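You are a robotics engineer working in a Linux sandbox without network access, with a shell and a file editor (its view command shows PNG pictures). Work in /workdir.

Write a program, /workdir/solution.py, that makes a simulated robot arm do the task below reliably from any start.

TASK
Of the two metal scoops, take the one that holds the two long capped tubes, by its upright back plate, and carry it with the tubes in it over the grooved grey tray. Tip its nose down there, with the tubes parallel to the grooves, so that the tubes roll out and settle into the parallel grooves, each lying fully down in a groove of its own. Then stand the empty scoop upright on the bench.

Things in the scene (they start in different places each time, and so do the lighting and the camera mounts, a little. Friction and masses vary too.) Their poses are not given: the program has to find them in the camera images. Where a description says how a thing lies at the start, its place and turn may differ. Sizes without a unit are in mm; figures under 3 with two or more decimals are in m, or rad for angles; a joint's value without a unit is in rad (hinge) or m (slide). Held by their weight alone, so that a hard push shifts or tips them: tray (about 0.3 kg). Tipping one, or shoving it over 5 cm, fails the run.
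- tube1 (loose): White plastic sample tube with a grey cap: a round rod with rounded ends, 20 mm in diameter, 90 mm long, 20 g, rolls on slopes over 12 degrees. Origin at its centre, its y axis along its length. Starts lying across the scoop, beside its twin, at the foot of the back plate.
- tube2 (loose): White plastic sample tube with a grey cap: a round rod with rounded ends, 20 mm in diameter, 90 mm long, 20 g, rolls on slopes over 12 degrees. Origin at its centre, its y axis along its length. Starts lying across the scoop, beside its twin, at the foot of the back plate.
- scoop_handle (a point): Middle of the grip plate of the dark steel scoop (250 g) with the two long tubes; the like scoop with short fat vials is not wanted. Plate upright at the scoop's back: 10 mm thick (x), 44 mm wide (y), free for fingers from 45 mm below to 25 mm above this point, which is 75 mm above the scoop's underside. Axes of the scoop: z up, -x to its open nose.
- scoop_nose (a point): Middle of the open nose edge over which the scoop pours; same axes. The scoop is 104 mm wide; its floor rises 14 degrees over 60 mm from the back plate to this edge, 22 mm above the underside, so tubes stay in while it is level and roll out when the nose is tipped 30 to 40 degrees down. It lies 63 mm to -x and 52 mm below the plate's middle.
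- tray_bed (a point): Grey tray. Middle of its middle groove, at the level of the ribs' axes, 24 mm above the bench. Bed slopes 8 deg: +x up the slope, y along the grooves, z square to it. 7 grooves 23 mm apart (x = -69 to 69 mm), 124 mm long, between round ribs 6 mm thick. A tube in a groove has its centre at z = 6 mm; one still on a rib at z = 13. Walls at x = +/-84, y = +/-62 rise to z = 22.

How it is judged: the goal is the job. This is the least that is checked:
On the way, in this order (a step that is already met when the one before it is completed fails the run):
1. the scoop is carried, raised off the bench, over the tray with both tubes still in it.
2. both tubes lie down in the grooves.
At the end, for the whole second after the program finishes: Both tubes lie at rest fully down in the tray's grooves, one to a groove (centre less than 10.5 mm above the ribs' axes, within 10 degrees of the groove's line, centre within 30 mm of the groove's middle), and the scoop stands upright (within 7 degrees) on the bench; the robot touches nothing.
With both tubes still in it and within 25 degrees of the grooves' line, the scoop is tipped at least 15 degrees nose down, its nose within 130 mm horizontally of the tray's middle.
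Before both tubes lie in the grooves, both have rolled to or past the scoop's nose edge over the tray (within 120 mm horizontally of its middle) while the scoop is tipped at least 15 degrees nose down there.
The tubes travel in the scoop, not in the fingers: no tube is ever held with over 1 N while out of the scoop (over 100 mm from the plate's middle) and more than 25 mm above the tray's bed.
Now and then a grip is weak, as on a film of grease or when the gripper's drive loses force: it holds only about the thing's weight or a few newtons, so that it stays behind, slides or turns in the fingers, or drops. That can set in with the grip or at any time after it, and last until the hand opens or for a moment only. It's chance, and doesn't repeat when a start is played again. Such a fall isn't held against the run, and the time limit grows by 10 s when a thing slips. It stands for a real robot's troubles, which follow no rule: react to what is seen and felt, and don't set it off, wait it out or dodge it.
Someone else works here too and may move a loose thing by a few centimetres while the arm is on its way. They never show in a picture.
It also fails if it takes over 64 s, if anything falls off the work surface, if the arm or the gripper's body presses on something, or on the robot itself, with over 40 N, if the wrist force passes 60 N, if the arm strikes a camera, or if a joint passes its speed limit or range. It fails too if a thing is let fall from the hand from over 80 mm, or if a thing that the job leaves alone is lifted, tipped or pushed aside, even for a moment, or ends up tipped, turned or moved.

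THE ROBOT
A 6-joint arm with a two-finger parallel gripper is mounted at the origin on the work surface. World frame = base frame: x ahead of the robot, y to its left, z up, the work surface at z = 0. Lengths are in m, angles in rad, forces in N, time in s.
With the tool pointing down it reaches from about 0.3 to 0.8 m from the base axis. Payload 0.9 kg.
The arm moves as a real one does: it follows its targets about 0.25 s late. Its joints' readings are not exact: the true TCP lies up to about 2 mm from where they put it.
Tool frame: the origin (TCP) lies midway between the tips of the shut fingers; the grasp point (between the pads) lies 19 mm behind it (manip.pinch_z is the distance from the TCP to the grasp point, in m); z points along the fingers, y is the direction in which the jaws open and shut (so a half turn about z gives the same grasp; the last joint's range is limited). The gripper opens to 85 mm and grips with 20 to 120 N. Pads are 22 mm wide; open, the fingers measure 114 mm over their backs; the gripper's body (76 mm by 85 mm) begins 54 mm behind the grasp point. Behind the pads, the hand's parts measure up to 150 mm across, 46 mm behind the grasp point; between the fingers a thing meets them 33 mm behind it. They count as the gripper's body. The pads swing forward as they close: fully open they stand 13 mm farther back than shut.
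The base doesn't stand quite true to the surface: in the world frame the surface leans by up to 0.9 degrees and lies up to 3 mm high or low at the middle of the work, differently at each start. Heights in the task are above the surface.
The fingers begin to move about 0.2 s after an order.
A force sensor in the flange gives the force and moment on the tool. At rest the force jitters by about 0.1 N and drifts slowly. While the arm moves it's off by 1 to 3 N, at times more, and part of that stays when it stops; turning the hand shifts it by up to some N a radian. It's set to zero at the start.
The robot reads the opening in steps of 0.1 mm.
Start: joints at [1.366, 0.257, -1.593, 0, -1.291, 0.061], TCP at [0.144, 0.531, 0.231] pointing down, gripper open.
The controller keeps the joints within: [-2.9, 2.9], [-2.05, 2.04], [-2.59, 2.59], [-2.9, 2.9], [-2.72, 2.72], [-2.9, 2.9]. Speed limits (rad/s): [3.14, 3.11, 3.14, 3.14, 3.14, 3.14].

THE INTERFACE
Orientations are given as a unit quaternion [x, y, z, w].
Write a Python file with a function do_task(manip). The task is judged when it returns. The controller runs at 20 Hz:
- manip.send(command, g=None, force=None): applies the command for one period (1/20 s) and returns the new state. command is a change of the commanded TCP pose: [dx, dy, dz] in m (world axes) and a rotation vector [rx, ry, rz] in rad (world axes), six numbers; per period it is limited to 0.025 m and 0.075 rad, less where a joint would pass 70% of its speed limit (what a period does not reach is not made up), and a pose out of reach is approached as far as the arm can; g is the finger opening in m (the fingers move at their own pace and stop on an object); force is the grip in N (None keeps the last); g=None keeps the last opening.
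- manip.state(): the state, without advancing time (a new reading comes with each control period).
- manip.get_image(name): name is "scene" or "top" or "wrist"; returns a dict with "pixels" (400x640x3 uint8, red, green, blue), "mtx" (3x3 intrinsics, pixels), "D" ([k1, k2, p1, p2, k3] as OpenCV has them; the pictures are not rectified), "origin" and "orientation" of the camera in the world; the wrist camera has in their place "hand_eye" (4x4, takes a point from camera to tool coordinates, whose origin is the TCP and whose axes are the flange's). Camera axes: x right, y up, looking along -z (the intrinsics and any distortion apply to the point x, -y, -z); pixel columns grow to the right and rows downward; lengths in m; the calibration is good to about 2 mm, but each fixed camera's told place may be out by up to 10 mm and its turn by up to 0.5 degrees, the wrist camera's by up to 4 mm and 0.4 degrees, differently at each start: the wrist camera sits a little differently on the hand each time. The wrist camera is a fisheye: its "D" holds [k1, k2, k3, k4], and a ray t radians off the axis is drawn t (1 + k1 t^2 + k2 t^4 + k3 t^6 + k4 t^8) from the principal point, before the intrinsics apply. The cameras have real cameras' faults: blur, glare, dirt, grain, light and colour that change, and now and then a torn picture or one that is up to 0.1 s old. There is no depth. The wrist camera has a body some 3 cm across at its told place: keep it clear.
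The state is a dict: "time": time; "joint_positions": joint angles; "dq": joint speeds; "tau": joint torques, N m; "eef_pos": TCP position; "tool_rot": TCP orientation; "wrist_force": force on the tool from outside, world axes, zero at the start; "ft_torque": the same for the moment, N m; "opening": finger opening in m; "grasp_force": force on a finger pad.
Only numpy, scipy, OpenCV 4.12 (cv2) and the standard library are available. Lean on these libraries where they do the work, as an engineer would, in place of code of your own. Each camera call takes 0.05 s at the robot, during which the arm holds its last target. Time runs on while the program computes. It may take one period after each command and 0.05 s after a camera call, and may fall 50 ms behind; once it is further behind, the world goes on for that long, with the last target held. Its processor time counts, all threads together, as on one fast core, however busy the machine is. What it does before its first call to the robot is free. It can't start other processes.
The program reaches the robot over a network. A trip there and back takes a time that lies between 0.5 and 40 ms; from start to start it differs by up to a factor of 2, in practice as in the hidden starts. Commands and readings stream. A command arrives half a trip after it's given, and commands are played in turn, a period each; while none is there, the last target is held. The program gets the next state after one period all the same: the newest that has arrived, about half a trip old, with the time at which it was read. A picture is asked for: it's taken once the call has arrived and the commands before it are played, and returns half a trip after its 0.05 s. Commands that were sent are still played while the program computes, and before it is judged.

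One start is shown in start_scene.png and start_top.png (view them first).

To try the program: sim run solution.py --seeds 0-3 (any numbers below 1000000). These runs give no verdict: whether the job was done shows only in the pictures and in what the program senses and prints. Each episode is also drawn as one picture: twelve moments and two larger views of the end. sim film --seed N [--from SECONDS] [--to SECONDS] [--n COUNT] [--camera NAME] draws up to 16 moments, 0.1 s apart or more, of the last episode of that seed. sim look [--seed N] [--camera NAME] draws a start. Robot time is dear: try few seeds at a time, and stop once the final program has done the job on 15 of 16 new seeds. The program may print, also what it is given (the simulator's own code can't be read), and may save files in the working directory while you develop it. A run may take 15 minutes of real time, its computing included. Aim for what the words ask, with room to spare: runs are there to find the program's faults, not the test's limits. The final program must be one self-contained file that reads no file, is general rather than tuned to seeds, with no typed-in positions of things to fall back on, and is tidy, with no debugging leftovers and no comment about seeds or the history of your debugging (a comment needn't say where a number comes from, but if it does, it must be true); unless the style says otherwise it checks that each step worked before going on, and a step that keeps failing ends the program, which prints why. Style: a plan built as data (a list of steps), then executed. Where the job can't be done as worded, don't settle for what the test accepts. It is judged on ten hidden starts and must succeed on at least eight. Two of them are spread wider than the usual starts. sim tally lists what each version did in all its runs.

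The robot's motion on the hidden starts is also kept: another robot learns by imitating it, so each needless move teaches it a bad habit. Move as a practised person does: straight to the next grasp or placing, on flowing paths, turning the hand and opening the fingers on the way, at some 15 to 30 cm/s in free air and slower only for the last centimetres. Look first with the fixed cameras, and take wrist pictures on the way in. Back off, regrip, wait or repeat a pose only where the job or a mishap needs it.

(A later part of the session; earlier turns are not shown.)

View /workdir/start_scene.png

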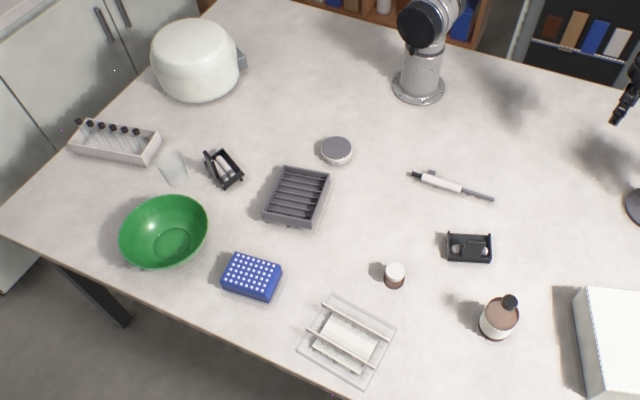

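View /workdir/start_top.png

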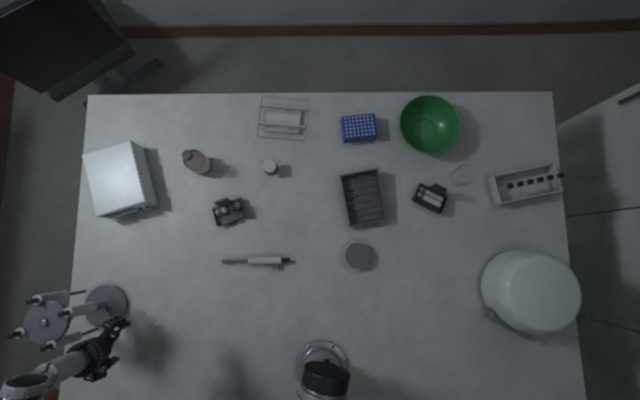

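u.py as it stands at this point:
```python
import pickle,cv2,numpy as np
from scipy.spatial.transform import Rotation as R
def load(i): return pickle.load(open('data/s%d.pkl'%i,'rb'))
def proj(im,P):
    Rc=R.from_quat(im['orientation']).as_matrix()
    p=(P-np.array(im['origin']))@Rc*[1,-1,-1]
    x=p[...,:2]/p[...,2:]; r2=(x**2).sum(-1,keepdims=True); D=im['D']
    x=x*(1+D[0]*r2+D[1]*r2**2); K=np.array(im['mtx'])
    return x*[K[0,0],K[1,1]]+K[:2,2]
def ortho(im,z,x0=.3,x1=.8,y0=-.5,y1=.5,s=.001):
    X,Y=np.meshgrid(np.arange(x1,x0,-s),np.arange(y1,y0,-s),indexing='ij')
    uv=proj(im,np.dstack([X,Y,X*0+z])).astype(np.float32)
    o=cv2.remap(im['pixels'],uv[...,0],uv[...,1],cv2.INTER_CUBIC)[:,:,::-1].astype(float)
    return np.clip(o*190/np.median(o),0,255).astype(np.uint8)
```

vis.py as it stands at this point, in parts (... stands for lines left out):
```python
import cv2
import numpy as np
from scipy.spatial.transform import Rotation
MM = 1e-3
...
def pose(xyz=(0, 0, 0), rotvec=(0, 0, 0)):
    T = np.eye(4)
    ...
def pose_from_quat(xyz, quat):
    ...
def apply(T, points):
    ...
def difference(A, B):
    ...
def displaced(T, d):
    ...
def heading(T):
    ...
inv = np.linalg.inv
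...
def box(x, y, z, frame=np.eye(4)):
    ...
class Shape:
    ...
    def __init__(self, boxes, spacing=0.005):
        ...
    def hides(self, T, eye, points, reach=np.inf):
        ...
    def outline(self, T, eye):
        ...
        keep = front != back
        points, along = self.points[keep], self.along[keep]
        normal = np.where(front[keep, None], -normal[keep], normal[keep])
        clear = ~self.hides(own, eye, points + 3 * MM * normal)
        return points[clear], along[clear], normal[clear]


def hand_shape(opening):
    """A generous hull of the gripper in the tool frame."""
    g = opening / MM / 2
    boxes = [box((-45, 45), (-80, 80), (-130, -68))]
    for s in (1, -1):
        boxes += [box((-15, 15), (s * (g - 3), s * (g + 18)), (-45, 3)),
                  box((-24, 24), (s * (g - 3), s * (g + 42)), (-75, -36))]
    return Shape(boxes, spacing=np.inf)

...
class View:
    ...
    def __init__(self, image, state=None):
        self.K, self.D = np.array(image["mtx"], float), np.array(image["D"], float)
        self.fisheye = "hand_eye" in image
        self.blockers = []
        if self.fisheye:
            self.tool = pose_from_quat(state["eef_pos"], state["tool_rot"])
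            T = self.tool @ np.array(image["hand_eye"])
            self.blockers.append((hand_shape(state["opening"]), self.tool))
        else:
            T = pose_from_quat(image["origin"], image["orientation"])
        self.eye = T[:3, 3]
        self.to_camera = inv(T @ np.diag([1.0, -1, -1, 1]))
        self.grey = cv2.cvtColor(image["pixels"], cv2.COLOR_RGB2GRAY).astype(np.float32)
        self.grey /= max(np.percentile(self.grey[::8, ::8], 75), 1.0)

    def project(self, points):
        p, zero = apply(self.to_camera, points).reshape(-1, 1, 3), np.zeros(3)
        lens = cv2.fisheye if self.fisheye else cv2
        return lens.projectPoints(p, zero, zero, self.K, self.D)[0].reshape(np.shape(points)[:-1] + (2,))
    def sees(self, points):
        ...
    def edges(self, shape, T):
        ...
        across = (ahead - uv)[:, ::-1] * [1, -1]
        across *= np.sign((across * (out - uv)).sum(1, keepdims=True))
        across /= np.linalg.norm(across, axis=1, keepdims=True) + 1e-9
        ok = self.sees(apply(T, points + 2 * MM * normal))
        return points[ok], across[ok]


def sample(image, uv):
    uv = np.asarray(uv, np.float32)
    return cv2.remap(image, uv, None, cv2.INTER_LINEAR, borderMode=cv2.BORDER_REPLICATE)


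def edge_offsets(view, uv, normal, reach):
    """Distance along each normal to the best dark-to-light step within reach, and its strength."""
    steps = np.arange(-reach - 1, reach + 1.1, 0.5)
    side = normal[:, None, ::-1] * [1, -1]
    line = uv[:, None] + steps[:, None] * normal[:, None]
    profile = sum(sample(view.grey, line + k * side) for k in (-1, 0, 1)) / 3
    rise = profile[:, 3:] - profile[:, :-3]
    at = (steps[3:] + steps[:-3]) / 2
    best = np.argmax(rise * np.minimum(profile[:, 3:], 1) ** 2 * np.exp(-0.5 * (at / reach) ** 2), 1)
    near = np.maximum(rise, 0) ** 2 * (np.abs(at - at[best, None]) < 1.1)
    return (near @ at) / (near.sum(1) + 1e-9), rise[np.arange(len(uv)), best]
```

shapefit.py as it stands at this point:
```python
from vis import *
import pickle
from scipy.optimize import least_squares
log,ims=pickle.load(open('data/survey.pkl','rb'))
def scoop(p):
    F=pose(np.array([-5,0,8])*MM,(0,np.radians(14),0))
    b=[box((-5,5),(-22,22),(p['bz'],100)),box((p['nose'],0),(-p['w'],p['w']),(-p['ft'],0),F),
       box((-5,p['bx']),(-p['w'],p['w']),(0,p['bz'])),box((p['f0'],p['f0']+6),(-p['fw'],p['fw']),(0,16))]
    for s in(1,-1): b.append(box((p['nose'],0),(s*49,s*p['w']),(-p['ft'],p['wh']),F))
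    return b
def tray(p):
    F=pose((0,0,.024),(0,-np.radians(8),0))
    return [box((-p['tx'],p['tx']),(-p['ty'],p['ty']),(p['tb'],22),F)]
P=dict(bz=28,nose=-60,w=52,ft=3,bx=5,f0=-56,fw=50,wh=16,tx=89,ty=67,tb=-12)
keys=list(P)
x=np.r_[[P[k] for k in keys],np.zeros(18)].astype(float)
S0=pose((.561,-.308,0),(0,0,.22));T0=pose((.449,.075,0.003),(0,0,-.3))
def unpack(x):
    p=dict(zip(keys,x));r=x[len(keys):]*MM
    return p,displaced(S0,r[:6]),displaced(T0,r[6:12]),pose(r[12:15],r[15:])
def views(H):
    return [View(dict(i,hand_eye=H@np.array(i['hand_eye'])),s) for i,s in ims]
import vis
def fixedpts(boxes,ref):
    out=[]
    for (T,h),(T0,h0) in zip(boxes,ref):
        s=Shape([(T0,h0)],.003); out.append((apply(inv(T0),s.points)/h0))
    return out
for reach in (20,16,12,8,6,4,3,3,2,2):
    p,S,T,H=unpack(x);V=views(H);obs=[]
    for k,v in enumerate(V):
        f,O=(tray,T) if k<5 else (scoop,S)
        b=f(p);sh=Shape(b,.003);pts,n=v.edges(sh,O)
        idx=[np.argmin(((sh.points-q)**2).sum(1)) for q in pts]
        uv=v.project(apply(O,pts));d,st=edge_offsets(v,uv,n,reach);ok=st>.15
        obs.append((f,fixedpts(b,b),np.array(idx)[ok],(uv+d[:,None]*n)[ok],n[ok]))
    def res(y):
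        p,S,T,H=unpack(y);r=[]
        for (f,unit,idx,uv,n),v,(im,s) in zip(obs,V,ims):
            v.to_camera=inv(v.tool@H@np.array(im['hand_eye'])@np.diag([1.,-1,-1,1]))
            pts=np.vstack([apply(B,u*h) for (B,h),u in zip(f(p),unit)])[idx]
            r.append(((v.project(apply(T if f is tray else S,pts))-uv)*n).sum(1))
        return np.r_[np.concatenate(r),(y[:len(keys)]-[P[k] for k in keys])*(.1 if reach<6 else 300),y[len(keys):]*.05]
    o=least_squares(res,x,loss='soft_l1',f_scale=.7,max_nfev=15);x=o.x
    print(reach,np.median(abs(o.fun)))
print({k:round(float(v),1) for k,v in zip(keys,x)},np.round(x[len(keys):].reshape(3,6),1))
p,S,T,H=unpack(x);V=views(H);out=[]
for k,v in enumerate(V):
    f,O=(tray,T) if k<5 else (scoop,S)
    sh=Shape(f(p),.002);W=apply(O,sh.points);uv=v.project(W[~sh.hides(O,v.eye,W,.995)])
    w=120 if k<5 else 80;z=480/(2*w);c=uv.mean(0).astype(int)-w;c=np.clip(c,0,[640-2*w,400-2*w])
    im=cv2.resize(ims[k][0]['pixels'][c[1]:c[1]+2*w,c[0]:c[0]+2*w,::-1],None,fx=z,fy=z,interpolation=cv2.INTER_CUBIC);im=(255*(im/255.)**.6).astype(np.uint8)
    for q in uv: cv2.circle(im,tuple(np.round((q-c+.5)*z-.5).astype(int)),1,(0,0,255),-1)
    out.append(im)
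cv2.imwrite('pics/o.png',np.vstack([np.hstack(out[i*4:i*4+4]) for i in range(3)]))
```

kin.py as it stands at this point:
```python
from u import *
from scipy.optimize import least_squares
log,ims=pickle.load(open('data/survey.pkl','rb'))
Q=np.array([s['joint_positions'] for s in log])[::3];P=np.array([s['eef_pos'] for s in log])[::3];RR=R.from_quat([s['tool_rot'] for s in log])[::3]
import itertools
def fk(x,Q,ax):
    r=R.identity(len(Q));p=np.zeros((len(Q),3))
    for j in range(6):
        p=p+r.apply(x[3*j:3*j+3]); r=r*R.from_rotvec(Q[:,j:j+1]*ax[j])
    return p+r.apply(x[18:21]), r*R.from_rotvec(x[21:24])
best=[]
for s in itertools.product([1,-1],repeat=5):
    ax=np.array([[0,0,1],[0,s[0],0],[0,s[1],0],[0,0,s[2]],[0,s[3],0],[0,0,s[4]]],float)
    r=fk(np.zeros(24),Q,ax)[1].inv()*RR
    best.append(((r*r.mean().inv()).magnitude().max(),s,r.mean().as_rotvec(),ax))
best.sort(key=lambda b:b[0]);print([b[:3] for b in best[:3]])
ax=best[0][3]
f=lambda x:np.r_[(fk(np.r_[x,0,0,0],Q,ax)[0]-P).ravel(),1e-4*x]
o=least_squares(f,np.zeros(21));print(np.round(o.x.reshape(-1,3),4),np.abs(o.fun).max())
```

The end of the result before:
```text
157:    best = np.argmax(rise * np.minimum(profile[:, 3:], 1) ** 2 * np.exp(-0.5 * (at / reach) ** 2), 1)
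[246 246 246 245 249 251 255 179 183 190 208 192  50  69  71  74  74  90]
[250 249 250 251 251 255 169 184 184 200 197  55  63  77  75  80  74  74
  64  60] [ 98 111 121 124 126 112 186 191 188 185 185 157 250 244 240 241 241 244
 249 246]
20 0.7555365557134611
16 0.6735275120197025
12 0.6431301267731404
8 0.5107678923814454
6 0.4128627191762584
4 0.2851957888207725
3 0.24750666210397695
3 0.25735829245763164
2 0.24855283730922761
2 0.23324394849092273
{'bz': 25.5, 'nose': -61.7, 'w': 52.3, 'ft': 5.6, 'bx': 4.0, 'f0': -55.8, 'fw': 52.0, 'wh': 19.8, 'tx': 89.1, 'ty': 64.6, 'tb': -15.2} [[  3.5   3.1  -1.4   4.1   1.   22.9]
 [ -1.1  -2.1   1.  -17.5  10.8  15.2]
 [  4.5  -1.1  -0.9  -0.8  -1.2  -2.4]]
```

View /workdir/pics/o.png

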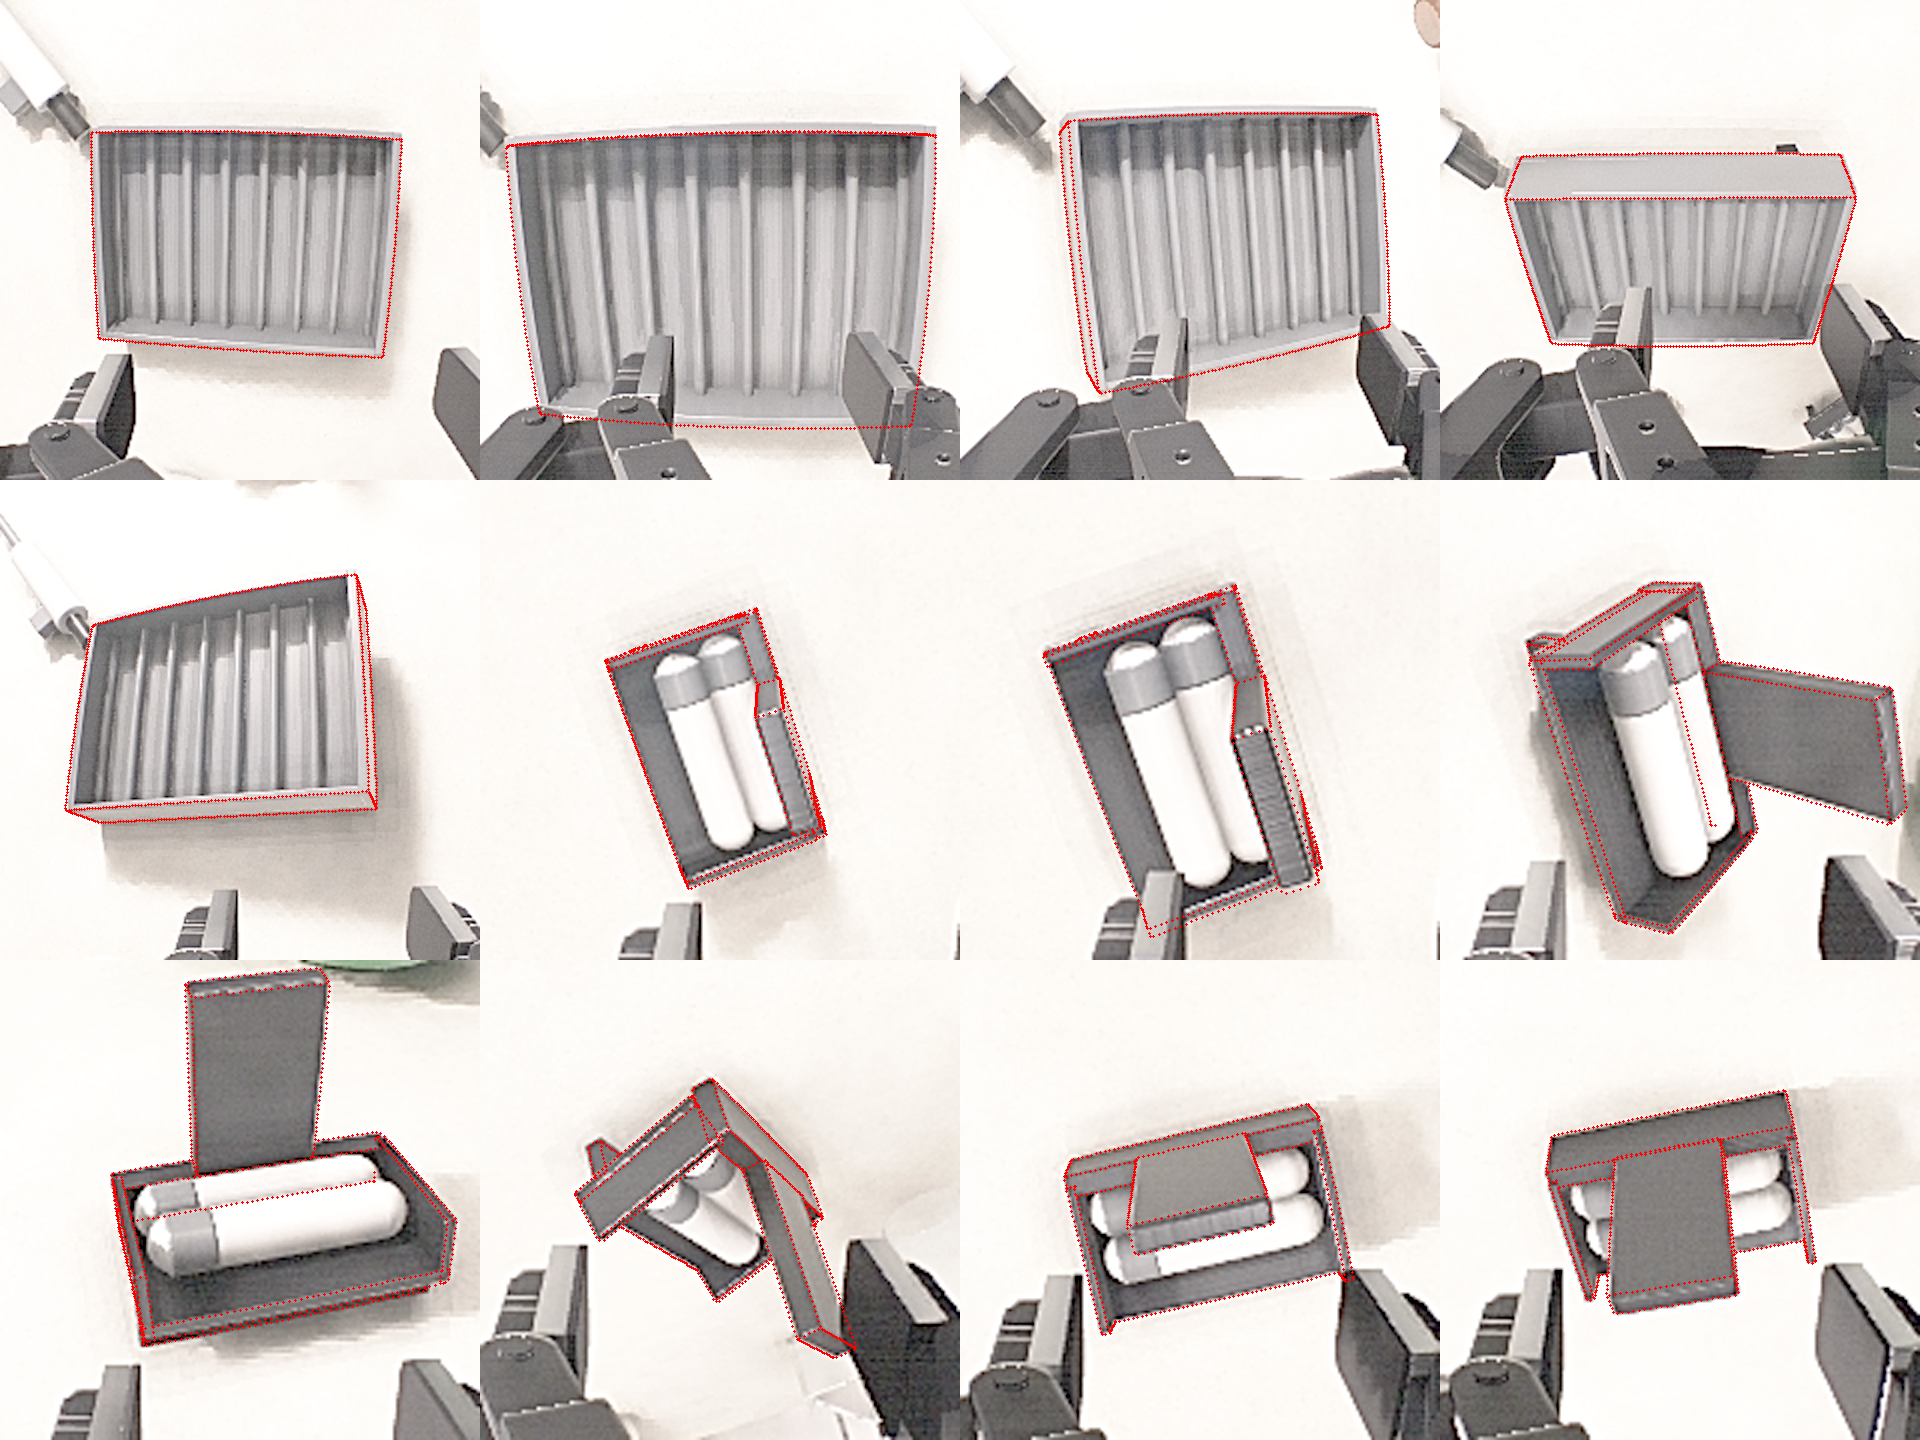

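```bash
cd /workdir; python3 - <<'E'
s=open('vis.py').read()
s=s.replace("best = np.argmax(rise * np.minimum(profile[:, 3:], 1) ** 2 * np.exp","best = np.argmax(rise * np.exp")
s=s.replace('''def hand_shape(opening):''','''class Rimmed(Shape):
    """An open box. The inner edge of its light rim counts as outline too."""

    def __init__(self, outside, inside, spacing):
        super().__init__([outside], spacing)
        inner = Shape([inside], spacing)
        top = inner.points[:, 2] > inner.points[:, 2].max() - 1e-6
        points, along = inner.points[top], inner.along[top]
        self.rim = points, along, np.sign(points) * (1 - np.abs(along)) * [1, 1, 0]

    def outline(self, T, eye):
        return [np.vstack(pair) for pair in zip(super().outline(T, eye), self.rim)]


def scoop_boxes():
    floor = pose(np.array([-5, 0, 8]) * MM, (0, np.radians(14), 0))
    return [box((-5, 5), (-22, 22), (25, 100)), box((-5, 4.5), (-52, 52), (0, 25)),
            box((-61, 0), (-52, 52), (-5, 0), floor), box((-55.5, -49.5), (-52, 52), (0, 16)),
            box((-61, 0), (49, 52), (-5, 19.5), floor), box((-61, 0), (-52, -49), (-5, 19.5), floor)]


SCOOP = Shape(scoop_boxes(), 0.004)
TRAY = Rimmed(box((-89, 89), (-67, 67), (-12, 22)), box((-84, 84), (-62, 62), (-12, 22)), 0.006)
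TRAY_BED = pose((0, 0, 0.024), (0, -np.radians(8), 0))


def hand_shape(opening):''')
s=s.replace('''        self.grey /= max(np.percentile(self.grey[::8, ::8], 75), 1.0)
''','''        self.grey /= max(np.percentile(self.grey[::8, ::8], 75), 1.0)
        smooth = np.log(cv2.GaussianBlur(self.grey, (0, 0), 1.2 if self.fisheye else 0.7) + 0.15)
        gx, gy = cv2.Sobel(smooth, -1, 1, 0, scale=1 / 8), cv2.Sobel(smooth, -1, 0, 1, scale=1 / 8)
        size = cv2.magnitude(gx, gy) + 0.04
        self.slope = cv2.merge([gx / size, gy / size])
''')
s=s.replace('''

def sample(image''','''
    def jacobian(self, T, points):
        """Pixels of a body's points, and their change with a displacement of the body."""
        world = apply(T, points)
        uv, *moved = self.project(world + np.vstack([np.zeros(3), MM * np.eye(3)])[:, None])
        shift = np.stack([(m - uv) / MM for m in moved], 2)
        return uv, np.dstack([shift, np.cross((world - T[:3, 3])[:, None], shift)])

    def flattened(self, T, size, cell):
        """The xy plane of frame T seen square on: columns along x and rows along y, from its origin."""
        H = (self.to_camera @ T)[:3, [0, 1, 3]] * [cell, cell, 1]
        lens = cv2.fisheye if self.fisheye else cv2
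        maps = lens.initUndistortRectifyMap(self.K, self.D, inv(H), np.eye(3), size, cv2.CV_32FC1)
        return cv2.remap(self.grey, *maps, cv2.INTER_LINEAR, borderMode=cv2.BORDER_REPLICATE)


def sample(image''')
s+='''

def grid(*axes):
    return np.stack(np.meshgrid(*axes, indexing="ij"), -1).reshape(-1, len(axes))


def spread(limit, step):
    n = int(round(limit / step))
    return np.arange(-n, n + 1) * step


def search(view, shape, T, shifts, turns, most=90):
    """The best of the given shifts and turns (rotation vectors) of pose T: (edge score, pose)."""
    best = (-1.0, T)
    for turn in turns:
        turned = displaced(T, np.r_[0, 0, 0, turn])
        points, normal = view.edges(shape, turned)
        if len(points) < MIN_EDGE_POINTS:
            continue
        pick = np.linspace(0, len(points) - 1, min(most, len(points))).astype(int)
        uv, J = view.jacobian(turned, points[pick])
        where = np.float32(shifts) @ np.float32(J[:, :, :3].reshape(-1, 3).T) + np.float32(uv.ravel())
        slope = sample(view.slope, where.reshape(len(shifts), -1, 2)).reshape(len(shifts), -1)
        score = slope @ np.float32(normal[pick].ravel()) / len(pick)
        k = np.argmax(score)
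        if score[k] > best[0]:
            best = (float(score[k]), displaced(T, np.r_[shifts[k], turn]))
    return best


def refine(view, shape, T, expected, doubt, reaches=(3, 2, 2)):
    """Fit the outline to the picture's edges, held to the expected pose by the standard
    deviations in doubt. Returns (share of the outline that lies on an edge, pose)."""
    for reach in reaches:
        points, normal = view.edges(shape, T)
        if len(points) < MIN_EDGE_POINTS:
            return 0.0, T
        uv, J = view.jacobian(T, points)
        A = np.einsum("ni,nij->nj", normal, J)
        offset, strength = edge_offsets(view, uv, normal, reach)
        back, d = difference(T, expected), np.zeros(6)
        for _ in range(4):
            weight = 0.5 * np.clip(strength / 0.15, 0, 1) ** 2 / (1 + ((offset - A @ d) / (0.3 * reach)) ** 2)
            d = np.linalg.solve(A.T * weight @ A + np.diag(doubt ** -2), A.T * weight @ offset + back / doubt ** 2)
        T = displaced(T, d)
    return float(np.mean((np.abs(offset - A @ d) < 1.0) & (strength > 0.05))), T


MIN_EDGE_POINTS = 25
STANDING = np.array([0.1, 0.1, 0.006, 0.01, 0.01, 1.0])
SEEN_FROM_AFAR = np.array([0.1, 0.1, 0.001, 0.003, 0.003, 1.0])


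def yaws(limit, step):
    return grid([0], [0], np.radians(spread(limit, step)))


def tubes_in(view, scoop):
    """How much lighter the place of the front tube is than the scoop's bare floor."""
    y = np.linspace(-0.022, 0.022, 9)
    tube, floor = (apply(scoop, grid([x], y, [z])) for x, z in ((-0.034, 0.030), (-0.055, 0.021)))
    light, dark = sample(view.grey, view.project(np.array([tube, floor])))
    return float(np.percentile(light, 30) - np.median(dark))

# ---------------------------------------------------------------- first look

CELL = 0.004
WORK_CORNER, WORK_CELLS = np.array([0.15, -0.65]), (190, 325)


def plan_templates(patches, margin=0.016):
    """Plan views of a thing on a light bench, one for each heading: (heading, picture, mask).
    patches are (x limits, y limits, grey), the first of them the thing's outline."""
    (x0, x1), (y0, y1), _ = patches[0]
    radius = np.hypot(max(-x0, x1) * MM + margin, y1 * MM + margin)
    axis = spread(radius, CELL)
    n, fine = len(axis), (axis[:, None] + CELL * np.array([-1, 0, 1]) / 3).ravel()
    out = []
    for yaw in np.radians(spread(90, 10)):
        x, y = np.moveaxis(np.dstack(np.meshgrid(fine, fine)) @ pose(rotvec=(0, 0, yaw))[:2, :2] / MM, 2, 0)
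        picture = np.ones(x.shape, np.float32)
        for xs, ys, grey in patches:
            picture[(x > xs[0]) & (x < xs[1]) & (y > ys[0]) & (y < ys[1])] = grey
        mask = (x > x0 - margin / MM) & (x < x1 + margin / MM) & (np.abs(y) < y1 + margin / MM)
        picture, mask = (cv2.resize(np.float32(a), (n, n), interpolation=cv2.INTER_AREA) for a in (picture, mask))
        kernel = (picture - np.average(picture, weights=mask)) * mask
        out.append((yaw, kernel / np.abs(kernel).sum()))
    return out


def candidates(view, templates, count):
    """Poses on the bench where the picture is most like the templates."""
    flat = np.log(view.flattened(pose((*WORK_CORNER, 0.025)), WORK_CELLS, CELL) + 0.1)
    likeness = np.array([cv2.filter2D(flat, -1, kernel) for _, kernel in templates])
    peak = likeness.max(0)
    x, y = np.meshgrid(*(c + CELL * np.arange(n) for c, n in zip(WORK_CORNER, WORK_CELLS)))
    peak[(np.hypot(x, y) < 0.28) | (np.hypot(x, y) > 0.82)] = -np.inf
    found = []
    for _ in range(count):
        at = np.unravel_index(np.argmax(peak), peak.shape)
        found.append(pose((x[at], y[at], 0), (0, 0, templates[np.argmax(likeness[:, at[0], at[1]])][0])))
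        peak[np.hypot(x - x[at], y - y[at]) < 0.08] = -np.inf
    return found


SCOOP_PLANS = plan_templates([((-66, 5), (-52, 52), 0.1), ((-40, -7), (-42, 42), 0.4)])
TRAY_PLANS = plan_templates([((-89, 89), (-67, 67), 0.4)])


def spot(views, shape, templates, rest, count):
    """Things of this shape standing on the bench, best first: (score, its pose in each view)."""
    places, found = [], []
    for view in views:
        places += [T for T in candidates(view, templates, count)
                   if all(np.linalg.norm(T[:3, 3] - P[:3, 3]) > 0.04 for P in places)]
    shifts = grid(spread(0.027, 0.003), spread(0.027, 0.003), [0])
    for T in places:
        scores, poses = zip(*(search(view, shape, T @ rest, shifts, yaws(18, 6), 60) for view in views))
        found.append((np.mean(scores), poses, scores))
    return sorted(found, key=lambda f: -f[0])
'''
open('vis.py','w').write(s)
E
cat > t1.py <<'E'
from vis import *
from u import load
import time
for i in range(16):
    d=load(i);t=time.process_time();V=[View(d['top']),View(d['scene'])]
    S=spot(V,SCOOP,SCOOP_PLANS,np.eye(4),4);T=spot(V,TRAY,TRAY_PLANS,TRAY_BED,2)
    print(i,round(time.process_time()-t,2))
    f=lambda P:'(%.3f %.3f %4.0f)'%(P[0,3],P[1,3],np.degrees(heading(P)))
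    for n,L in(('S',S[:3]),('T',T[:2])):
        for sc,P,ss in L: print('  ',n,np.round(ss,2),f(P[0]),f(P[1]),round(tubes_in(V[0],P[0]),2) if n=='S' else '')
E
OMP_NUM_THREADS=1 python3 t1.py
```

```text
0 0.53
   S [0.75 0.78] (0.567 -0.306   10) (0.549 -0.306   16) 0.76
   S [0.58 0.73] (0.587 0.338  -16) (0.560 0.335  -16) -0.07
   S [0.45 0.47] (0.582 0.301  -10) (0.564 0.325  -28) -0.07
   T [0.51 0.47] (0.429 0.063   70) (0.420 0.069   70) 
   T [0.33 0.33] (0.807 -0.075  -58) (0.786 -0.081  -58) 
1 0.4
   S [0.75 0.79] (0.422 -0.298    0) (0.437 -0.307    0) 0.32
   S [0.71 0.77] (0.520 0.345   16) (0.532 0.336   22) -0.04
   S [0.56 0.42] (0.594 0.089  108) (0.612 0.080  108) -0.03
   T [0.64 0.62] (0.590 0.026   14) (0.599 0.014   14) 
   T [0.29 0.2 ] (0.450 0.309   12) (0.489 0.303   12) 
2 0.4
   S [0.77 0.78] (0.507 -0.305  -16) (0.504 -0.290  -16) 0.79
   S [0.72 0.68] (0.594 0.337  -30) (0.579 0.337  -36) -0.03
   S [0.61 0.37] (0.467 0.084 -102) (0.449 0.087 -108) 0.17
   T [0.64 0.52] (0.502 0.079  -16) (0.493 0.085  -16) 
   T [0.39 0.3 ] (0.593 0.335   70) (0.602 0.353   52) 
3 0.46
   S [0.79 0.77] (0.526 -0.241  -26) (0.523 -0.250  -26) 0.78
   S [0.7  0.75] (0.527 0.265    6) (0.518 0.262    6) -0.06
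   S [0.55 0.39] (0.493 0.162   80) (0.484 0.144   74) -0.05
   T [0.56 0.52] (0.514 0.091  -16) (0.505 0.091  -16) 
   T [0.35 0.31] (0.779 -0.131  -60) (0.794 -0.137  -66) 
4 0.47
   S [0.77 0.78] (0.583 -0.257  -16) (0.589 -0.248  -16) 0.76
   S [0.71 0.68] (0.506 0.309    0) (0.509 0.312    0) -0.05
   S [0.46 0.4 ] (0.474 -0.022  -84) (0.471 -0.019  -90) 0.07
   T [0.54 0.44] (0.506 -0.013    6) (0.512 -0.004    6) 
   T [0.3  0.33] (0.502 0.268  -96) (0.478 0.271  -78) 
5 0.45
   S [0.75 0.8 ] (0.475 -0.262  -10) (0.478 -0.271  -10) -0.05
   S [0.73 0.82] (0.474 0.211  -26) (0.474 0.208  -20) 0.75
   S [0.35 0.49] (0.537 0.069    2) (0.552 0.072  -10) -0.06
   T [0.53 0.57] (0.580 0.070  -10) (0.586 0.067   -4) 
   T [0.3  0.21] (0.460 -0.292 -102) (0.433 -0.286 -102) 
6 0.37
   S [0.74 0.78] (0.527 -0.287   36) (0.536 -0.284   36) -0.06
   S [0.72 0.76] (0.526 0.309   10) (0.532 0.309   10) 0.89
   S [0.53 0.42] (0.574 0.042  -96) (0.577 0.036  -96) 0.15
   T [0.6  0.54] (0.606 0.042   -6) (0.615 0.045   -6) 
   T [0.34 0.26] (0.534 0.273  -76) (0.549 0.276  -76) 
7 0.37
   S [0.76 0.79] (0.514 -0.333   -6) (0.505 -0.324   -6) 0.75
   S [0.7  0.76] (0.511 0.337  -10) (0.502 0.337  -16) -0.04
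   S [0.48 0.44] (0.598 -0.010 -102) (0.580 -0.013 -102) 0.14
   T [0.7  0.62] (0.631 -0.014  -10) (0.619 -0.008  -10) 
   T [0.3  0.25] (0.506 0.296 -102) (0.506 0.305 -102) 
8 0.37
   S [0.77 0.77] (0.531 -0.302  -10) (0.540 -0.302  -16) 0.04
   S [0.73 0.73] (0.583 0.185   -4) (0.595 0.179  -10) 0.83
   S [0.38 0.39] (0.421 0.002  -80) (0.424 0.002  -86) 0.04
   T [0.58 0.48] (0.453 0.017   10) (0.465 0.017   10) 
   T [0.26 0.18] (0.521 -0.335 -102) (0.533 -0.341 -108) 
9 0.39
   S [0.78 0.75] (0.476 -0.365  -36) (0.467 -0.359  -36) -0.01
   S [0.48 0.48] (0.605 0.381  -58) (0.587 0.372  -70) -0.17
   S [0.4  0.42] (0.458 0.006  -62) (0.455 0.018  -86) 0.13
   T [0.56 0.58] (0.510 0.030   10) (0.495 0.036   10) 
   T [0.26 0.24] (0.470 -0.368   62) (0.473 -0.359   50) 
10 0.36
   S [0.73 0.78] (0.602 -0.158   20) (0.608 -0.146   26) 0.8
   S [0.73 0.7 ] (0.507 0.291  -16) (0.507 0.294  -16) -0.05
   S [0.55 0.4 ] (0.563 0.035 -102) (0.557 0.038 -108) 0.16
   T [0.46 0.52] (0.595 0.024  -10) (0.598 0.042  -10) 
   T [0.29 0.23] (0.500 0.253 -102) (0.509 0.262 -102) 
11 0.36
   S [0.69 0.82] (0.567 -0.305   14) (0.573 -0.314   14) -0.04
   S [0.62 0.76] (0.562 0.312  -36) (0.568 0.306  -36) 0.45
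   S [0.43 0.46] (0.491 -0.065 -108) (0.491 -0.083 -108) 0.05
   T [0.62 0.63] (0.526 -0.071  -14) (0.532 -0.080  -14) 
   T [0.27 0.19] (0.520 -0.355  -72) (0.550 -0.352  -72) 
12 0.38
   S [0.77 0.77] (0.586 -0.289  -10) (0.589 -0.295  -16) 0.95
   S [0.67 0.75] (0.535 0.245  -14) (0.544 0.239  -14) -0.29
   S [0.5  0.35] (0.368 -0.153  -48) (0.392 -0.129  -24) -0.01
   T [0.64 0.53] (0.521 0.054  -10) (0.524 0.051  -10) 
   T [0.26 0.21] (0.534 -0.317  -90) (0.585 -0.317 -108) 
13 0.39
   S [0.77 0.78] (0.653 -0.214  -20) (0.641 -0.217  -20) 0.76
   S [0.65 0.74] (0.490 0.354   26) (0.484 0.348   20) -0.39
   S [0.51 0.3 ] (0.626 0.137  -96) (0.611 0.122  -96) 0.12
   T [0.58 0.61] (0.594 0.136  -10) (0.582 0.133  -10) 
   T [0.3  0.22] (0.800 -0.098  -84) (0.815 -0.095  -78) 
14 0.38
   S [0.78 0.76] (0.527 -0.322  -36) (0.530 -0.319  -36) 0.09
   S [0.6  0.72] (0.460 0.419   16) (0.472 0.419   10) 0.03
   S [0.46 0.32] (0.449 0.360  -78) (0.473 0.375  -48) -0.05
   T [0.55 0.57] (0.604 0.033   10) (0.607 0.033   16) 
   T [0.23 0.2 ] (0.510 -0.335   60) (0.492 -0.290   60) 
15 0.36
   S [0.78 0.78] (0.509 -0.229   24) (0.512 -0.223   24) -0.11
   S [0.69 0.78] (0.474 0.211  -16) (0.477 0.208  -16) 0.45
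   S [0.52 0.36] (0.482 -0.271  -90) (0.488 -0.283  -72) -0.23
   T [0.65 0.68] (0.454 0.024  -14) (0.457 0.027  -14) 
   T [0.24 0.17] (0.462 -0.277  -72) (0.498 -0.268  -72)
```

```bash
cd /workdir; python3 - <<'E'
s=open('vis.py').read()
a=s.index("def spot(")
s=s[:a]+'''def spot(views, shape, templates, rest, count):
    """Things of this shape standing on the bench, best first: (score, its pose in each view)."""
    places, found = [], []
    for view in views:
        places += [T for T in candidates(view, templates, count)
                   if all(np.linalg.norm(T[:3, 3] - P[:3, 3]) > 0.04 for P in places)]
    shifts = grid(spread(0.039, 0.003), spread(0.039, 0.003), [0])
    for T in places:
        trials = [[search(view, shape, T @ rest, shifts, [turn], 60) for view in views] for turn in yaws(81, 9)]
        best = max(trials, key=lambda trial: sum(score for score, _ in trial))
        poses = [refine(view, shape, P, P, SEEN_FROM_AFAR, (2, 2))[1] for view, (_, P) in zip(views, best)]
        found.append((np.mean([score for score, _ in best]), poses,[score for score, _ in best]))
    return sorted(found, key=lambda f: -f[0])
'''
s=s.replace("pose((x[at], y[at], 0), (0, 0, templates[np.argmax(likeness[:, at[0], at[1]])][0]))","pose((x[at], y[at], 0))")
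open('vis.py','w').write(s)
E
cat > t1.py <<'E'
from vis import *
from u import load
import time
out=[]
for i in range(16):
    d=load(i);t=time.process_time();V=[View(d['top']),View(d['scene'])]
    S=spot(V,SCOOP,SCOOP_PLANS,np.eye(4),4);T=spot(V,TRAY,TRAY_PLANS,TRAY_BED,2)
    print(i,round(time.process_time()-t,2))
    f=lambda P:'(%.3f %.3f %4.0f)'%(P[0,3],P[1,3],np.degrees(heading(P)))
    for n,L in(('S',S[:3]),('T',T[:1])):
        for sc,P,ss in L: print('  ',n,np.round(ss,2),f(P[0]),f(P[1]),round(tubes_in(V[0],P[0]),2) if n=='S' else '')
    for sc,P,ss in S[:2]:
        g=V[0].flattened(P[0]@pose((-.09,-.07,.025)),(120,140),.001)
        out.append(cv2.resize(np.clip(g*200,0,255).astype(np.uint8),None,fx=1.5,fy=1.5))
cv2.imwrite('pics/o.png',np.vstack([np.hstack(out[i*8:i*8+8]) for i in range(4)]))
E
OMP_NUM_THREADS=1 python3 t1.py
```

View /workdir/pics/o.png

```text
0 0.77
   S [0.75 0.75] (0.567 -0.305   13) (0.550 -0.306   13) 0.76
   S [0.56 0.66] (0.585 0.338  -13) (0.560 0.337  -13) -0.07
   S [0.53 0.69] (0.585 0.338  -14) (0.560 0.337  -12) -0.07
   T [0.54 0.43] (0.430 0.060   74) (0.418 0.066   70) 
1 0.79
   S [0.75 0.79] (0.421 -0.298    0) (0.437 -0.309   -1) 0.35
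   S [0.7  0.79] (0.518 0.346   19) (0.534 0.334   19) -0.04
   S [0.7  0.45] (0.421 -0.298    0) (0.437 -0.291    1) 0.35
   T [0.64 0.59] (0.586 0.025   16) (0.600 0.013   16) 
2 0.91
   S [0.78 0.77] (0.507 -0.306  -17) (0.504 -0.290  -17) 0.79
   S [0.71 0.68] (0.593 0.336  -33) (0.579 0.339  -33) 0.01
   S [0.55 0.35] (0.504 -0.324  -16) (0.495 -0.318  -19) 0.73
   T [0.6  0.47] (0.502 0.079  -14) (0.491 0.088  -14) 
3 0.91
   S [0.78 0.75] (0.526 -0.241  -25) (0.525 -0.247  -24) 0.77
   S [0.69 0.72] (0.526 0.264    5) (0.519 0.263    8) -0.07
   S [0.53 0.4 ] (0.491 0.149   75) (0.482 0.144   74) 0.0
   T [0.53 0.48] (0.515 0.093  -14) (0.508 0.091  -14) 
4 0.85
   S [0.76 0.78] (0.583 -0.258  -17) (0.588 -0.249  -17) 0.75
   S [0.71 0.68] (0.505 0.308    1) (0.509 0.313    2) -0.04
   S [0.35 0.51] (0.483 -0.008    2) (0.487 -0.009   -1) 0.02
   T [0.54 0.39] (0.507 -0.016    3) (0.517 -0.004    3) 
5 0.67
   S [0.72 0.78] (0.473 -0.262  -13) (0.479 -0.271  -12) -0.07
   S [0.74 0.76] (0.474 0.213  -23) (0.472 0.207  -22) 0.74
   S [0.46 0.37] (0.462 -0.285  -27) (0.471 -0.302  -16) -0.08
   T [0.55 0.58] (0.586 0.069   -8) (0.585 0.064   -7) 
6 0.6
   S [0.74 0.78] (0.527 -0.288   35) (0.536 -0.285   35) -0.06
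   S [0.72 0.74] (0.525 0.310   10) (0.531 0.310   12) 0.93
   S [0.67 0.67] (0.525 0.310   11) (0.531 0.311   12) 0.93
   T [0.6  0.51] (0.609 0.040   -3) (0.617 0.043   -4) 
7 0.6
   S [0.75 0.77] (0.513 -0.333   -3) (0.505 -0.324   -4) 0.78
   S [0.68 0.77] (0.512 0.334  -16) (0.500 0.339  -16) -0.03
   S [0.54 0.41] (0.513 -0.354   -4) (0.503 -0.354   -9) 0.73
   T [0.7  0.62] (0.633 -0.014  -10) (0.621 -0.008   -9) 
8 0.6
   S [0.75 0.75] (0.529 -0.304  -15) (0.540 -0.301  -15) 0.0
   S [0.73 0.75] (0.584 0.183   -8) (0.595 0.182   -8) 0.83
   S [0.34 0.55] (0.428 0.018    8) (0.439 0.016    8) 0.07
   T [0.56 0.47] (0.453 0.012   10) (0.465 0.014   10) 
9 0.65
   S [0.78 0.75] (0.475 -0.364  -37) (0.466 -0.359  -36) -0.03
   S [0.62 0.62] (0.599 0.382   27) (0.589 0.386   24) 0.11
   S [0.38 0.49] (0.575 0.052   10) (0.565 0.053   13) -0.0
   T [0.56 0.56] (0.509 0.029    9) (0.495 0.031    9) 
10 0.61
   S [0.72 0.76] (0.602 -0.157   25) (0.607 -0.148   25) 0.81
   S [0.71 0.66] (0.508 0.294  -12) (0.507 0.298  -12) -0.05
   S [0.47 0.4 ] (0.607 -0.178   16) (0.624 -0.185   26) 0.69
   T [0.45 0.51] (0.597 0.029  -12) (0.600 0.038  -12) 
11 0.61
   S [0.66 0.8 ] (0.567 -0.305   15) (0.574 -0.313   15) -0.04
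   S [0.62 0.76] (0.561 0.313  -35) (0.569 0.308  -35) 0.49
   S [0.46 0.49] (0.508 -0.056  -17) (0.504 -0.076  -16) 0.01
   T [0.62 0.63] (0.528 -0.072  -16) (0.532 -0.079  -16) 
12 0.72
   S [0.76 0.75] (0.585 -0.288  -11) (0.590 -0.295  -13) 0.93
   S [0.65 0.73] (0.536 0.246  -13) (0.545 0.239  -12) -0.3
   S [0.49 0.33] (0.608 0.458  -62) (0.633 0.464  -63) -0.09
   T [0.63 0.52] (0.520 0.055  -11) (0.523 0.050  -12) 
13 0.71
   S [0.77 0.78] (0.651 -0.213  -18) (0.640 -0.216  -18) 0.8
   S [0.68 0.68] (0.491 0.355   23) (0.482 0.350   22) -0.44
   S [0.64 0.7 ] (0.490 0.355   23) (0.482 0.350   22) -0.43
   T [0.59 0.63] (0.593 0.138   -8) (0.582 0.133   -8) 
14 0.71
   S [0.78 0.76] (0.525 -0.322  -37) (0.529 -0.319  -37) 0.02
   S [0.62 0.67] (0.463 0.418   13) (0.470 0.419   12) -0.02
   S [0.57 0.56] (0.463 0.418   13) (0.470 0.419   12) -0.02
   T [0.55 0.52] (0.607 0.032   12) (0.608 0.031   12) 
15 0.62
   S [0.77 0.73] (0.508 -0.229   24) (0.512 -0.224   23) -0.13
   S [0.67 0.74] (0.474 0.211  -14) (0.477 0.212  -13) 0.45
   S [0.51 0.36] (0.408 0.094   85) (0.414 0.028   79) -0.0
   T [0.64 0.66] (0.456 0.027  -15) (0.457 0.027  -16)
```

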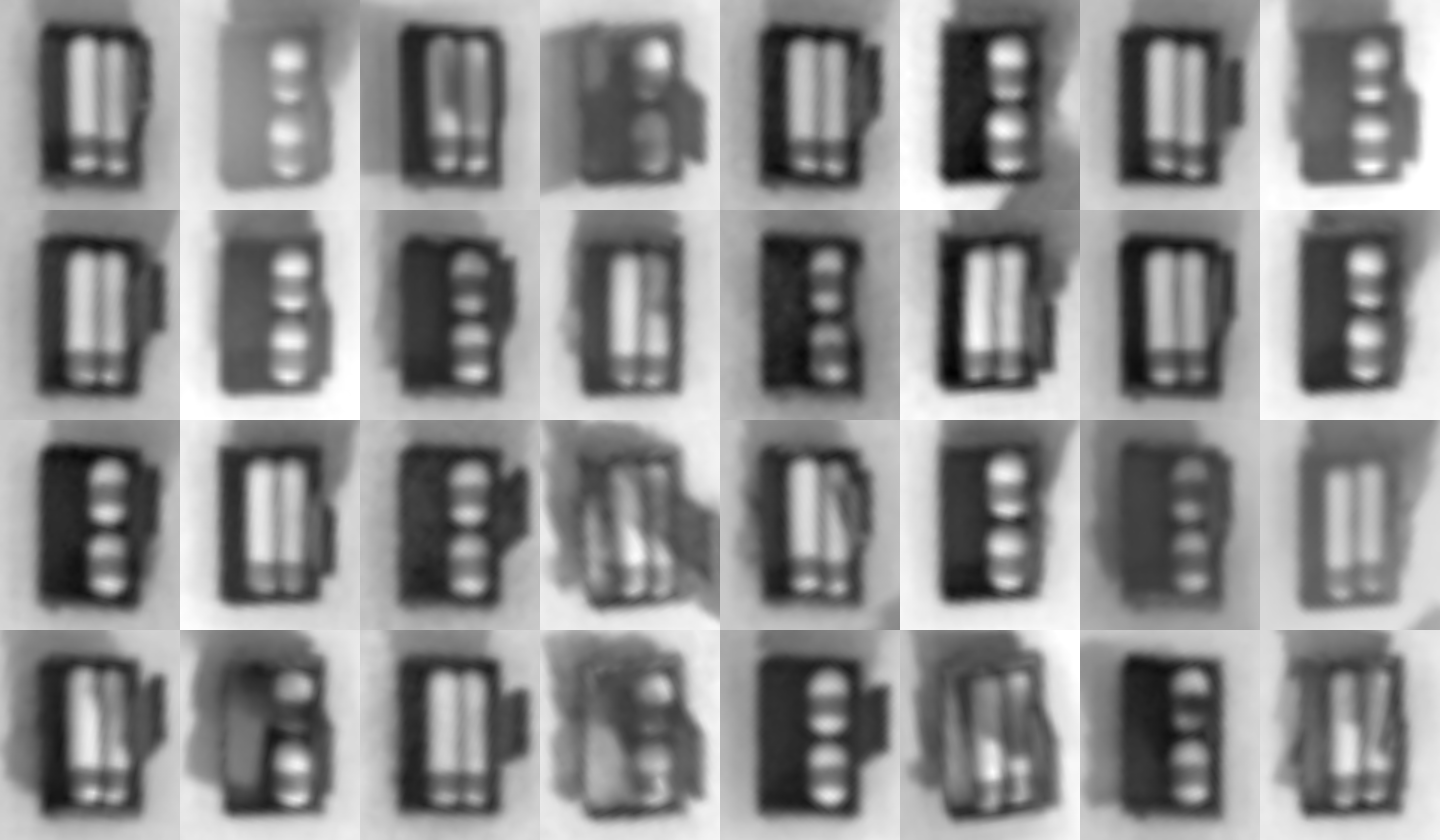

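```bash
cd /workdir; python3 - <<'E'
s=open('vis.py').read()
a=s.index("def tubes_in(");b=s.index("# ---------------------------------------------------------------- first look")
s=s[:a]+'''def tubes_in(view, scoop):
    """How clearly a long tube lies in the scoop's front place, which short vials leave bare."""
    lines = grid(np.arange(-0.048, -0.0215, 0.001), np.linspace(-0.03, 0.03, 13), [0.027])
    profile = np.log(sample(view.grey, view.project(apply(scoop, lines)).reshape(27, 13, 2)) + 0.1).mean(1)
    return float(max(profile[k] - (profile[k - 12] + profile[k + 10]) / 2 for k in range(12, 17)))


def ribs_in(view, tray):
    """How clearly the stripes in the tray run along its grooves, from -1 to 1."""
    bed = cv2.GaussianBlur(view.flattened(tray @ pose((-0.07, -0.045, 0)), (47, 31), 0.003), (3, 3), 0)
    across, along = np.abs(np.diff(bed, axis=1)).mean(), np.abs(np.diff(bed, axis=0)).mean()
    return (across - along) / (across + along + 1e-6)

'''+s[b:]
s=s.replace("def spot(views, shape, templates, rest, count):","def spot(views, shape, templates, rest, count, texture=lambda view, T: 0):")
s=s.replace("""        best = max(trials, key=lambda trial: sum(score for score, _ in trial))
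""","""        trials = [[(score + 0.3 * texture(view, P), P) for view, (score, P) in zip(views, trial)] for trial in trials]
        best = max(trials, key=lambda trial: sum(score for score, _ in trial))
""")
open('vis.py','w').write(s)
E
sed -i 's/TRAY_BED,2)/TRAY_BED,2,ribs_in)/; s/round(tubes_in(V\[0\],P\[0\]),2)/np.round([tubes_in(V[0],P[0]),tubes_in(V[1],P[1])],2)/; s/S\[:3\]/S[:2]/' t1.py; OMP_NUM_THREADS=1 python3 t1.py
python3 - <<'E'
from u import *
log,ims=pickle.load(open('data/survey.pkl','rb'))
for s in log[:75:2]: print(round(s['time'],3),np.round(s['cmd'][1],4),np.round(s['eef_pos'][1],4),np.round(s['wrist_force'],1))
E
```

```text
0 1.11
   S [0.75 0.75] (0.567 -0.305   13) (0.550 -0.306   13) [0.58 0.2 ]
   S [0.56 0.66] (0.585 0.338  -13) (0.560 0.337  -13) [-0.12 -0.06]
   T [0.43 0.7 ] (0.457 0.076  -17) (0.433 0.075  -16) 
1 1.14
   S [0.75 0.79] (0.421 -0.298    0) (0.437 -0.309   -1) [0.45 0.25]
   S [0.7  0.79] (0.518 0.346   19) (0.534 0.334   19) [-0.17 -0.04]
   T [0.82 0.82] (0.586 0.025   16) (0.600 0.013   16) 
2 0.73
   S [0.78 0.77] (0.507 -0.306  -17) (0.504 -0.290  -17) [0.61 0.56]
   S [0.71 0.68] (0.593 0.336  -33) (0.579 0.339  -33) [-0.16 -0.02]
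   T [0.62 0.66] (0.502 0.079  -14) (0.491 0.088  -14) 
3 0.82
   S [0.78 0.75] (0.526 -0.241  -25) (0.525 -0.247  -24) [0.57 0.59]
   S [0.69 0.72] (0.526 0.264    5) (0.519 0.263    8) [-0.2  -0.07]
   T [0.59 0.66] (0.515 0.093  -14) (0.508 0.091  -14) 
4 0.73
   S [0.76 0.78] (0.583 -0.258  -17) (0.588 -0.249  -17) [0.55 0.71]
   S [0.71 0.68] (0.505 0.308    1) (0.509 0.313    2) [-0.24 -0.06]
   T [0.56 0.59] (0.507 -0.016    3) (0.517 -0.004    3) 
5 0.69
   S [0.72 0.78] (0.473 -0.262  -13) (0.479 -0.271  -12) [-0.35 -0.16]
   S [0.74 0.76] (0.474 0.213  -23) (0.472 0.207  -22) [0.55 0.22]
   T [0.64 0.69] (0.586 0.069   -8) (0.585 0.064   -7) 
6 0.66
   S [0.74 0.78] (0.527 -0.288   35) (0.536 -0.285   35) [-0.38 -0.01]
   S [0.72 0.74] (0.525 0.310   10) (0.531 0.310   12) [0.47 0.07]
   T [0.66 0.68] (0.609 0.040   -3) (0.617 0.043   -4) 
7 0.67
   S [0.75 0.77] (0.513 -0.333   -3) (0.505 -0.324   -4) [0.59 0.31]
   S [0.68 0.77] (0.512 0.334  -16) (0.500 0.339  -16) [-0.14 -0.06]
   T [0.69 0.8 ] (0.633 -0.014  -10) (0.621 -0.008   -9) 
8 0.66
   S [0.75 0.75] (0.529 -0.304  -15) (0.540 -0.301  -15) [-0.14 -0.09]
   S [0.73 0.75] (0.584 0.183   -8) (0.595 0.182   -8) [0.55 0.12]
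   T [0.58 0.66] (0.453 0.012   10) (0.465 0.014   10) 
9 0.71
   S [0.78 0.75] (0.475 -0.364  -37) (0.466 -0.359  -36) [-0.23 -0.39]
   S [0.62 0.62] (0.599 0.382   27) (0.589 0.386   24) [0.4  0.16]
   T [0.64 0.72] (0.509 0.029    9) (0.495 0.031    9) 
10 0.67
   S [0.72 0.76] (0.602 -0.157   25) (0.607 -0.148   25) [0.61 0.05]
   S [0.71 0.66] (0.508 0.294  -12) (0.507 0.298  -12) [-0.16 -0.06]
   T [0.49 0.7 ] (0.597 0.029  -12) (0.600 0.038  -12) 
11 0.65
   S [0.66 0.8 ] (0.567 -0.305   15) (0.574 -0.313   15) [-0.19 -0.07]
   S [0.62 0.76] (0.561 0.313  -35) (0.569 0.308  -35) [0.35 0.18]
   T [0.66 0.79] (0.528 -0.072  -16) (0.532 -0.079  -16) 
12 0.75
   S [0.76 0.75] (0.585 -0.288  -11) (0.590 -0.295  -13) [0.61 0.66]
   S [0.65 0.73] (0.536 0.246  -13) (0.545 0.239  -12) [-0.16 -0.06]
   T [0.75 0.68] (0.520 0.055  -11) (0.523 0.050  -12) 
13 0.76
   S [0.77 0.78] (0.651 -0.213  -18) (0.640 -0.216  -18) [0.55 0.68]
   S [0.68 0.68] (0.491 0.355   23) (0.482 0.350   22) [-0.13 -0.07]
   T [0.6  0.82] (0.593 0.138   -8) (0.582 0.133   -8) 
14 0.76
   S [0.78 0.76] (0.525 -0.322  -37) (0.529 -0.319  -37) [-0.13 -0.29]
   S [0.62 0.67] (0.463 0.418   13) (0.470 0.419   12) [0.43 0.16]
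   T [0.65 0.66] (0.607 0.032   12) (0.608 0.031   12) 
15 0.67
   S [0.77 0.73] (0.508 -0.229   24) (0.512 -0.224   23) [-0.43 -0.05]
   S [0.67 0.74] (0.474 0.211  -14) (0.477 0.212  -13) [0.52 0.16]
   T [0.73 0.85] (0.456 0.027  -15) (0.457 0.027  -16) 
0.05 0.53 0.5304 [-0. -0.  0.]
0.15 0.5267 0.5304 [-0.   0.1 -0.1]
0.25 0.5204 0.5301 [-0.4  0.1 -0.4]
0.35 0.5113 0.5267 [-0.8  1.6  0.6]
0.45 0.4996 0.5209 [-0.5  0.5  0.3]
0.55 0.4856 0.5126 [-0.8  1.  -1.4]
0.65 0.4695 0.5019 [-0.9  2.1  0.4]
0.75 0.4515 0.4889 [-2.3 -0.1  0.7]
0.85 0.432 0.4738 [ 0.2 -0.8  0.1]
0.95 0.411 0.4568 [-1.4 -0.6 -1. ]
1.05 0.389 0.4382 [-0.4  0.8 -0.2]
1.15 0.366 0.4181 [ 0.4  0.5 -0.3]
1.25 0.3424 0.3968 [-1.   0.3  0.3]
1.35 0.3184 0.3745 [-1.2  1.5 -2.3]
1.45 0.2941 0.3514 [-0.7 -1.2 -0.6]
1.55 0.27 0.3278 [-0.6  1.7 -0.1]
1.65 0.2461 0.304 [0.4 2.  0.5]
1.75 0.2228 0.2801 [-0.8  1.9 -1.3]
1.85 0.2003 0.2564 [ 0.9 -0.1 -0.9]
1.95 0.1787 0.2331 [ 1.7  0.8 -1.5]
2.05 0.1585 0.2105 [1.8 0.4 0.3]
2.15 0.1397 0.1879 [-1.6  1.5 -1. ]
2.25 0.1226 0.167 [-0.   0.2  1. ]
2.35 0.1075 0.1479 [-0.  -0.  -1.2]
2.45 0.0947 0.1303 [-0.6  1.5 -0.7]
2.55 0.0842 0.1145 [-0.1  0.2 -0.4]
2.65 0.0765 0.1009 [ 0.1  0.1 -0.5]
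2.75 0.0717 0.0896 [-0.   0.9 -1.1]
2.85 0.07 0.0814 [-0.1 -1.   0.1]
2.95 0.07 0.0759 [0.4 0.5 0.6]
3.05 0.07 0.0729 [ 0.6  0.1 -0.4]
3.15 0.07 0.0715 [ 0.1 -0.1 -1.2]
3.25 0.07 0.071 [-0.1 -0.1  0.1]
3.35 0.07 0.0708 [-0.5  0.   0.2]
3.5 0.07 0.0705 [-0.9  0.7 -0.1]
3.6 0.07 0.0709 [-1.1  0.1 -0.4]
3.7 0.07 0.0711 [-0.1 -0.4  1.2]
3.8 0.07 0.0709 [ 0.3 -0.6  1.3]
```

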